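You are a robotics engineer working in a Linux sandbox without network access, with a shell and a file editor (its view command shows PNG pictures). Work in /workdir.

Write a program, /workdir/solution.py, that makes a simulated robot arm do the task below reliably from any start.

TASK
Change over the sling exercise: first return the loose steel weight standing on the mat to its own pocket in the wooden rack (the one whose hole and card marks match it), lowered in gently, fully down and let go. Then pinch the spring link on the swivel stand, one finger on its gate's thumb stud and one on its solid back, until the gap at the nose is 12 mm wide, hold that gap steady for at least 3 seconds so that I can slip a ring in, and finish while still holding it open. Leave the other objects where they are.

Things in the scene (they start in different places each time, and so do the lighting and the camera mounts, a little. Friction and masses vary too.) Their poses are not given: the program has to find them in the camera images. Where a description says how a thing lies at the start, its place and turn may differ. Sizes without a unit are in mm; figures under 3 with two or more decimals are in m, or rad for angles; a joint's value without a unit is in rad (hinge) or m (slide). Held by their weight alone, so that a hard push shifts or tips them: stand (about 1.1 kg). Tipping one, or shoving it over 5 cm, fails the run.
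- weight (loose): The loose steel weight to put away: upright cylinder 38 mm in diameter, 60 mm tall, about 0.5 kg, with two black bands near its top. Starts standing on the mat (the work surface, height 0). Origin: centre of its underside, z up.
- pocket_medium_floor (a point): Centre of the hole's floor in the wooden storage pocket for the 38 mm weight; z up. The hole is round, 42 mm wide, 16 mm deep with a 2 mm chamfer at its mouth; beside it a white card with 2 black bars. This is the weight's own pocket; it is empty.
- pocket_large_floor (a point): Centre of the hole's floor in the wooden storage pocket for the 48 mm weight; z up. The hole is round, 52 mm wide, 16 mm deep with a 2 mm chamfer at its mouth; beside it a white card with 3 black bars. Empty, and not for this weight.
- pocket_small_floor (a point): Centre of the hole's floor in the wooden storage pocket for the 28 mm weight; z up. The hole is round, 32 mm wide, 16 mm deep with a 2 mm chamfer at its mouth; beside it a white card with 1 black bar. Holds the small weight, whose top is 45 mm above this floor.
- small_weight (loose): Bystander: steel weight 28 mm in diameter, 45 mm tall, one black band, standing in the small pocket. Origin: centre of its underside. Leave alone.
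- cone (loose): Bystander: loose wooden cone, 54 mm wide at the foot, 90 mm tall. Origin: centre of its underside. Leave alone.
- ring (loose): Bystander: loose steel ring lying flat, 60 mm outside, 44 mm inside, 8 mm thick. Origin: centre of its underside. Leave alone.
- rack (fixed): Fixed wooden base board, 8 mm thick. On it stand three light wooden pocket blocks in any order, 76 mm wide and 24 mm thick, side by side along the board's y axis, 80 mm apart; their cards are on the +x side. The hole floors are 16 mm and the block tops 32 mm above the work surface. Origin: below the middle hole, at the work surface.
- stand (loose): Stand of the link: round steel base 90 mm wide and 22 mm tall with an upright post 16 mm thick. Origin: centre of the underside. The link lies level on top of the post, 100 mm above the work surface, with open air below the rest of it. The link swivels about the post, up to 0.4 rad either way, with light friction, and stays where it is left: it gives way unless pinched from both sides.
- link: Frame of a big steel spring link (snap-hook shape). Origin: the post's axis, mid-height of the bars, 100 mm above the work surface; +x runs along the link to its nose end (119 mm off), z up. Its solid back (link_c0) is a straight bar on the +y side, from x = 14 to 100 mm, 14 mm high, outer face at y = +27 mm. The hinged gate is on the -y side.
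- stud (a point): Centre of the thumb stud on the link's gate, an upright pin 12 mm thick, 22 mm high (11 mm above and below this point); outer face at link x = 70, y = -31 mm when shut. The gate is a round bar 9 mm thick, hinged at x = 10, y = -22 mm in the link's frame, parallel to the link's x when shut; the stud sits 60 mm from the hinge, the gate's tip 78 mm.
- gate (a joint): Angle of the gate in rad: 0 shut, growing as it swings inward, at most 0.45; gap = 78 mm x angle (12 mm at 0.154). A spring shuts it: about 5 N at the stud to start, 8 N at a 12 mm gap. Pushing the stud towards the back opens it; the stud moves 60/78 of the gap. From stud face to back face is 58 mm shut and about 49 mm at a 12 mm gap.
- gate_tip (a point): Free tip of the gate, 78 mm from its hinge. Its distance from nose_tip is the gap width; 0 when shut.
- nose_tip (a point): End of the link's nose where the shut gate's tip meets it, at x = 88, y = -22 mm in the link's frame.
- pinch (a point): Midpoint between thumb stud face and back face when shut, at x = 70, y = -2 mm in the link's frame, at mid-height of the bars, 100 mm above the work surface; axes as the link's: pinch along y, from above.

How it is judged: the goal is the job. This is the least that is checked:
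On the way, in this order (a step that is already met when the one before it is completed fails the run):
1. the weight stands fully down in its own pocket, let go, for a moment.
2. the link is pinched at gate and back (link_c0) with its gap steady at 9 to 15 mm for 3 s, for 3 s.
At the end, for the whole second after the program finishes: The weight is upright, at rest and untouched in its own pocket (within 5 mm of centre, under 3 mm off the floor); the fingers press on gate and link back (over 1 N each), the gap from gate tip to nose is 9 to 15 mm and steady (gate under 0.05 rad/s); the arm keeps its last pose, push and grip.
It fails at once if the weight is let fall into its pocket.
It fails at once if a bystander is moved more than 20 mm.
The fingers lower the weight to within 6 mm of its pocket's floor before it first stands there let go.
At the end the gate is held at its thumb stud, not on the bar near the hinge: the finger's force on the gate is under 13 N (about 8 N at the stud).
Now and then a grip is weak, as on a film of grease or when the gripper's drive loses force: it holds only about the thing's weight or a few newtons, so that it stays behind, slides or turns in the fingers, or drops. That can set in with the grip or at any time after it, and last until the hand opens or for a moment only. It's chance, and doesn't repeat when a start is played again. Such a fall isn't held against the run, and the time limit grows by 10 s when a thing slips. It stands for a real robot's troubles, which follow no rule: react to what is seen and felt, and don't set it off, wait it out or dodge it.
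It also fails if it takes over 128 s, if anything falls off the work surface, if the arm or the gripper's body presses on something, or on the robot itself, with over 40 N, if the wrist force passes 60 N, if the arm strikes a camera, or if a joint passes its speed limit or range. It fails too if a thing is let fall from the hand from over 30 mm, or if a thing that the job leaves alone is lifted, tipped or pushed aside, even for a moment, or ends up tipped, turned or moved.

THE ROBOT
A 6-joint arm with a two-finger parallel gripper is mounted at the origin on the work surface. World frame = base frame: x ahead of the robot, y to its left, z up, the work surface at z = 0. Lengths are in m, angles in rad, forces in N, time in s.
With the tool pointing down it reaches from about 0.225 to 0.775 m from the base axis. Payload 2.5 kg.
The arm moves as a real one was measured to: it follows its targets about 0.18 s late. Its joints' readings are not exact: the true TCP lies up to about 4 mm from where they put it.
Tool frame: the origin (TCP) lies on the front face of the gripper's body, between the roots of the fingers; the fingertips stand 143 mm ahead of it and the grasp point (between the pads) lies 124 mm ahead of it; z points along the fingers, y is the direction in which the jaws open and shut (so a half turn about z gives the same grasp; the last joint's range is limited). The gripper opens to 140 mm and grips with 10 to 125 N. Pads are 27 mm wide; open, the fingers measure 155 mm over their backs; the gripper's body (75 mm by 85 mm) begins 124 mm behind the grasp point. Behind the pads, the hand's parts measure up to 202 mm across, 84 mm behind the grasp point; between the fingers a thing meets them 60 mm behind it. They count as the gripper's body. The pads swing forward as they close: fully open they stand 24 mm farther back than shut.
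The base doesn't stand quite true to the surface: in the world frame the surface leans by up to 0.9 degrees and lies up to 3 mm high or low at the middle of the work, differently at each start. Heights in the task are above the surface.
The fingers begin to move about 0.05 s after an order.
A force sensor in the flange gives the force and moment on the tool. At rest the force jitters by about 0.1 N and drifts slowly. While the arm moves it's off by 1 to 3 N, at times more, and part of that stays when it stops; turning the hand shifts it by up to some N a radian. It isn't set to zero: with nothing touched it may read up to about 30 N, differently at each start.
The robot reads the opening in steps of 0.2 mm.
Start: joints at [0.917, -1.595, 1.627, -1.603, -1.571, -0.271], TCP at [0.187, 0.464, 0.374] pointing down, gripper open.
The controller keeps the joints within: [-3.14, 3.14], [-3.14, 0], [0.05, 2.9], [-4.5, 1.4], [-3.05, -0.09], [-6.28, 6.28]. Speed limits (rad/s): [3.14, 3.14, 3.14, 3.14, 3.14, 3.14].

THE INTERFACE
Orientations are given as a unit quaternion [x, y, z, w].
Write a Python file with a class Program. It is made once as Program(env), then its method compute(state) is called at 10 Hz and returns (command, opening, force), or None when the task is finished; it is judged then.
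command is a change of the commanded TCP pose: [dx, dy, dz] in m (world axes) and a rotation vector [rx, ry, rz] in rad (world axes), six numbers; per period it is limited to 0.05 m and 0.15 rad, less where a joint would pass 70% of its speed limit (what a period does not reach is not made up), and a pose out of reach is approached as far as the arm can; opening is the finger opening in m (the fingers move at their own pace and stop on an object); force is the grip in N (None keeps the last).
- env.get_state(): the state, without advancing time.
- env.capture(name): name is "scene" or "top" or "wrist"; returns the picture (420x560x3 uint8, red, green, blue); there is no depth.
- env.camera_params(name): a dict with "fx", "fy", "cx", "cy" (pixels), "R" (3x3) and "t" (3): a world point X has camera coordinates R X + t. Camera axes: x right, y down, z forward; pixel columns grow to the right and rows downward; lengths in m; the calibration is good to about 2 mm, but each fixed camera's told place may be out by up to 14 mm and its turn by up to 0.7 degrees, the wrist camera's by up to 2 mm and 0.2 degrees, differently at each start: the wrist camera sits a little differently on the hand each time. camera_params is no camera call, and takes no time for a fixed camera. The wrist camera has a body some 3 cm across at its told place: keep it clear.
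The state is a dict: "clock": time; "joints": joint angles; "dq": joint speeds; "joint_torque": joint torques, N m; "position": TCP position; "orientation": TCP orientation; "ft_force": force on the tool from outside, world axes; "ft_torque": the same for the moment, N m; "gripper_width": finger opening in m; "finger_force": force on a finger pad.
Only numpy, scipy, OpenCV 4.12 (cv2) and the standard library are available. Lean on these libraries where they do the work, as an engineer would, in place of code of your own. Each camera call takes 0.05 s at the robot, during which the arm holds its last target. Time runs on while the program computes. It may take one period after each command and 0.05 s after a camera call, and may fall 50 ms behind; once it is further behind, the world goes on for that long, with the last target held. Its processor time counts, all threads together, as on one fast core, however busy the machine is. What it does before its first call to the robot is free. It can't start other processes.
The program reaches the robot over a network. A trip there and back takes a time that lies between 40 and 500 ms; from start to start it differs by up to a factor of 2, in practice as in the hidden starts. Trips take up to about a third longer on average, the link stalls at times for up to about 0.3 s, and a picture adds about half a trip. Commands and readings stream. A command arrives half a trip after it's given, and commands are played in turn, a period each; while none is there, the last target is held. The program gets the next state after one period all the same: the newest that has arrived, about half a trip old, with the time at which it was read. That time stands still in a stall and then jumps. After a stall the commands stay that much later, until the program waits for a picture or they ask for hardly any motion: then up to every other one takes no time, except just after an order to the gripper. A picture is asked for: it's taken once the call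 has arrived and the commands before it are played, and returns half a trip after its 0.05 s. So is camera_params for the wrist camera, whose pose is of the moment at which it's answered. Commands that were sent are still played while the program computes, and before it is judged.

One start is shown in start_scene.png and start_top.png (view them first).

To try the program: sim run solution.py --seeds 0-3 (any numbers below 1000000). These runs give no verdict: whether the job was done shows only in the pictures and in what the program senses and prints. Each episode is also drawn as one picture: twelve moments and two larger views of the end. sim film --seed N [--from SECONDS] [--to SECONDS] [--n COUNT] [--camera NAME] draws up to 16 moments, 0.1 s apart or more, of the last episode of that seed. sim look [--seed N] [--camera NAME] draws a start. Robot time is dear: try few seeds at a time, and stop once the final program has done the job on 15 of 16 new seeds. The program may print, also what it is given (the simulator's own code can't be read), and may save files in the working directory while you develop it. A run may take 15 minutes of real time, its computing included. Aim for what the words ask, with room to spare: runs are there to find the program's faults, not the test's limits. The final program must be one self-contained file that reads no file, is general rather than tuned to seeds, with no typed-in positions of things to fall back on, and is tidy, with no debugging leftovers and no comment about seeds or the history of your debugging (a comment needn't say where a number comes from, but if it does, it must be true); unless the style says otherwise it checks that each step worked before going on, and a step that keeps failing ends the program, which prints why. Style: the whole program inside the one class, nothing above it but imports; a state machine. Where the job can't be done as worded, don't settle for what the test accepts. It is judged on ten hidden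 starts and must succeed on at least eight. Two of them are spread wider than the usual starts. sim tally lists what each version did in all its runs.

View /workdir/start_scene.png

View /workdir/start_top.png

```bash
cd /workdir; ls -la; sim --help; sim run --help; sim look --help; sim film --help; nproc; python3 -c "import cv2,scipy,numpy;print(cv2.__version__,scipy.__version__,numpy.__version__)"
```

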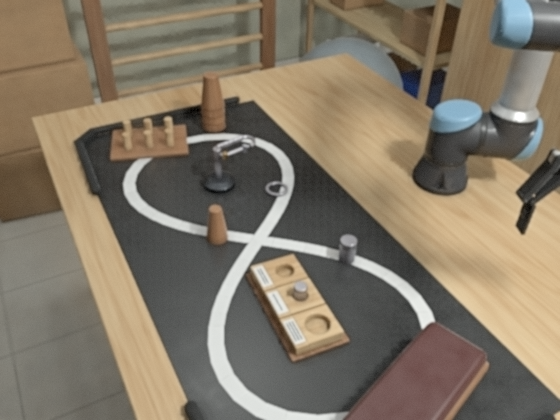

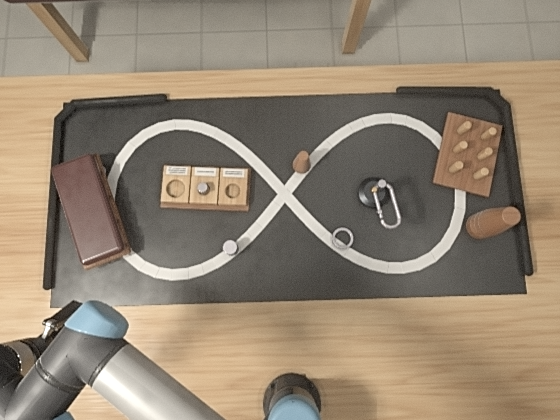

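```text
total 652
drwxr-xr-x  3 agent agent   4096 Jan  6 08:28 .
drwxr-xr-x 23 root  root    4096 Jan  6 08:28 ..
drwxr-xr-x  2 agent agent   4096 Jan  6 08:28 pics
-rw-r--r--  1 agent agent 310354 Jan  1  1970 start_scene.png
-rw-r--r--  1 agent agent 341952 Jan  1  1970 start_top.png
usage: sim [-h] {run,look,film,tally} ...

positional arguments:
  {run,look,film,tally}

options:
  -h, --help            show this help message and exit
usage: sim run [-h] [--seeds SEEDS] [--film] program

positional arguments:
  program

options:
  -h, --help     show this help message and exit
  --seeds SEEDS
  --film
usage: sim look [-h] [--seed SEED] [--camera CAMERA]

options:
  -h, --help       show this help message and exit
  --seed SEED
  --camera CAMERA
usage: sim film [-h] [--seed SEED] [--from START] [--to STOP] [--n N]
                [--camera CAMERA]

options:
  -h, --help       show this help message and exit
  --seed SEED
  --from START
  --to STOP
  --n N
  --camera CAMERA
4
4.12.0 1.16.1 2.3.5
```

```bash
cd /workdir; for s in 0 1 2 3 4 5 6 7 8 9 10 11; do sim look --seed $s --camera top; done; sim look --seed 0 --camera wrist; sim look --seed 0 --camera scene; ls pics; sim tally
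```

```text
picture: /workdir/pics/look_1.png
picture: /workdir/pics/look_2.png
picture: /workdir/pics/look_3.png
picture: /workdir/pics/look_4.png
picture: /workdir/pics/look_5.png
picture: /workdir/pics/look_6.png
picture: /workdir/pics/look_7.png
picture: /workdir/pics/look_8.png
picture: /workdir/pics/look_9.png
picture: /workdir/pics/look_10.png
picture: /workdir/pics/look_11.png
picture: /workdir/pics/look_12.png
picture: /workdir/pics/look_13.png
picture: /workdir/pics/look_14.png
look_1.png
look_10.png
look_11.png
look_12.png
look_13.png
look_14.png
look_2.png
look_3.png
look_4.png
look_5.png
look_6.png
look_7.png
look_8.png
look_9.png
no runs yet
```

```bash
cd /workdir; python3 -c "
import cv2,numpy as np
I=[cv2.imread(f'pics/look_{i}.png') for i in range(1,15)]
print(I[0].shape)
I=[cv2.resize(i,(560,420)) for i in I]
cv2.imwrite('m.png',np.vstack([np.hstack([i[40:340] for i in I[k*3:k*3+3]]) for k in range(4)]))
cv2.imwrite('m2.png',np.hstack(I[12:]))
"
```

View /workdir/m.png

View /workdir/m2.png

```text
(420, 560, 3)
```

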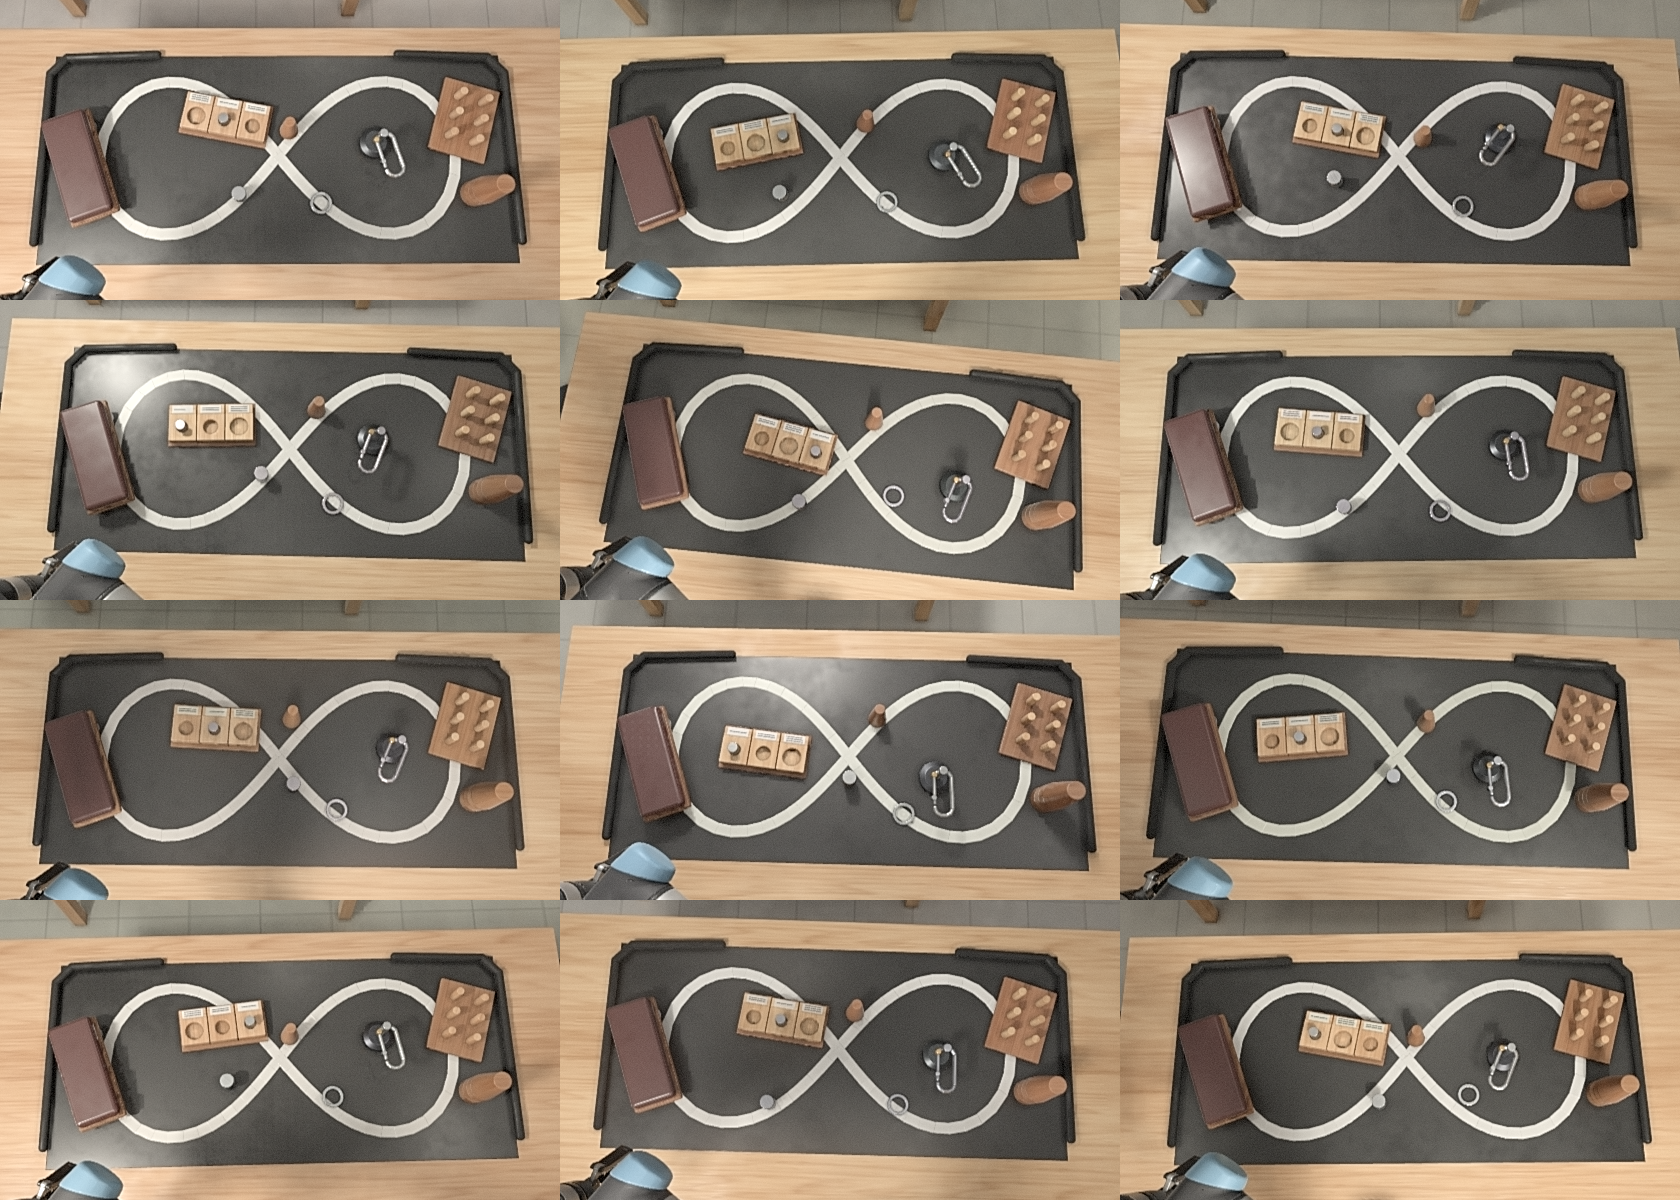

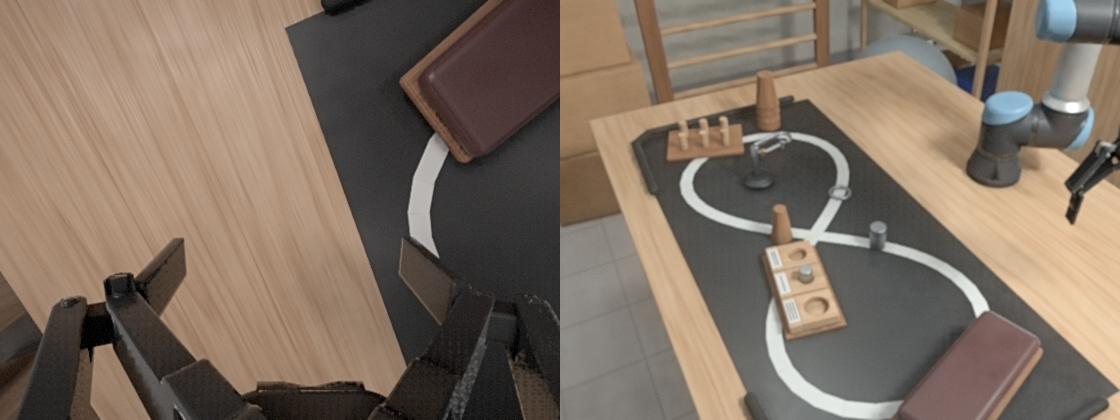

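```bash
cd /workdir; mkdir -p d; cat > probe0.py <<'E'
import numpy as np, cv2, pickle, time
from scipy.spatial.transform import Rotation as Rot
np.set_printoptions(precision=4,suppress=True)
class Program:
    def __init__(s,env):
        s.env=env
        st=env.get_state(); print(st)
        D={}
        for n in ('top','scene','wrist'):
            p=env.camera_params(n); print(n,p, -np.array(p['R']).T@np.array(p['t']))
            D[n]=(env.capture(n),p); print(env.get_state()['clock'])
        R=Rot.from_quat(st['orientation']).as_matrix(); print(R)
        p=D['wrist'][1]; Rc=np.array(p['R']); C=-Rc.T@np.array(p['t'])
        print('cam in tool',R.T@(C-st['position']), R.T@Rc.T)
        pickle.dump(D,open(f'/workdir/d/p0_{int(time.time()*1000)}.pkl','wb'))
    def compute(s,st):
        return None
E
sim run probe0.py --seeds 0; ls d
```

```text
seed 0: ran (3.78 s)
  peaks (forces smoothed over 0.04 s; joint_speed as a share of its limit): {'wrist_N': 0.02, 'joint_speed': 0.0}
  printed:
    {'clock': 0.0, 'joints': array([ 0.9167, -1.5945,  1.6272, -1.6035, -1.5708, -0.2713]), 'dq': array([ 0.0015, -0.0008, -0.0041, -0.0012, -0.0035, -0.0006]), 'joint_torque': array([ -0.0133, -23.0382, -23.6821,  -2.6318,  -0.0177,   0.0041]), 'position': array([0.1868, 0.4638, 0.3743]), 'orientation': array([ 0.8287,  0.5597, -0.    ,  0.    ]), 'ft_force': array([ 3.1133,  5.2416, -8.7324]), 'ft_torque': array([ 0.1284, -0.1736, -0.0574]), 'finger_force': 0.0, 'gripper_width': 0.13992}
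    top {'fx': 439.1696626586215, 'fy': 439.1696626586215, 'cx': 274.44631214349903, 'cy': 208.85437491390627, 'R': array([[-0.013 , -0.9999, -0.0072],
           [-0.9828,  0.0141, -0.1843],
           [ 0.1844,  0.0047, -0.9828]]), 't': array([0.0163, 0.5202, 1.1368])} [0.3019 0.0036 1.2133]
    0.4833
    scene {'fx': 547.9011960426365, 'fy': 547.9011960426365, 'cx': 281.1769753774501, 'cy': 209.9893672304488, 'R': array([[-0.874 ,  0.4856,  0.0181],
           [ 0.2956,  0.5608, -0.7734],
           [-0.3857, -0.6706, -0.6336]]), 't': array([ 0.4106, -0.0965,  1.5444])} [0.9831 0.8904 0.8965]
    1.1667
    wrist {'fx': 326.328116742491, 'fy': 326.328116742491, 'cx': 280.2790459156547, 'cy': 207.7391807219532, 'R': array([[ 0.928 , -0.3726,  0.0007],
           [-0.3617, -0.9004,  0.2418],
           [-0.0895, -0.2246, -0.9703]]), 't': array([0.0064, 0.4539, 0.5825])} [0.2104 0.5419 0.4555]
    2.275
    [[ 0.3735  0.9276 -0.    ]
     [ 0.9276 -0.3735 -0.    ]
     [-0.      0.     -1.    ]]
    cam in tool [ 0.0813 -0.0073 -0.0812] [[ 0.0009 -0.9703 -0.2418]
     [ 1.      0.0007  0.0009]
     [-0.0007 -0.2418  0.9703]]
1 run
p0_1799224214614.pkl
```

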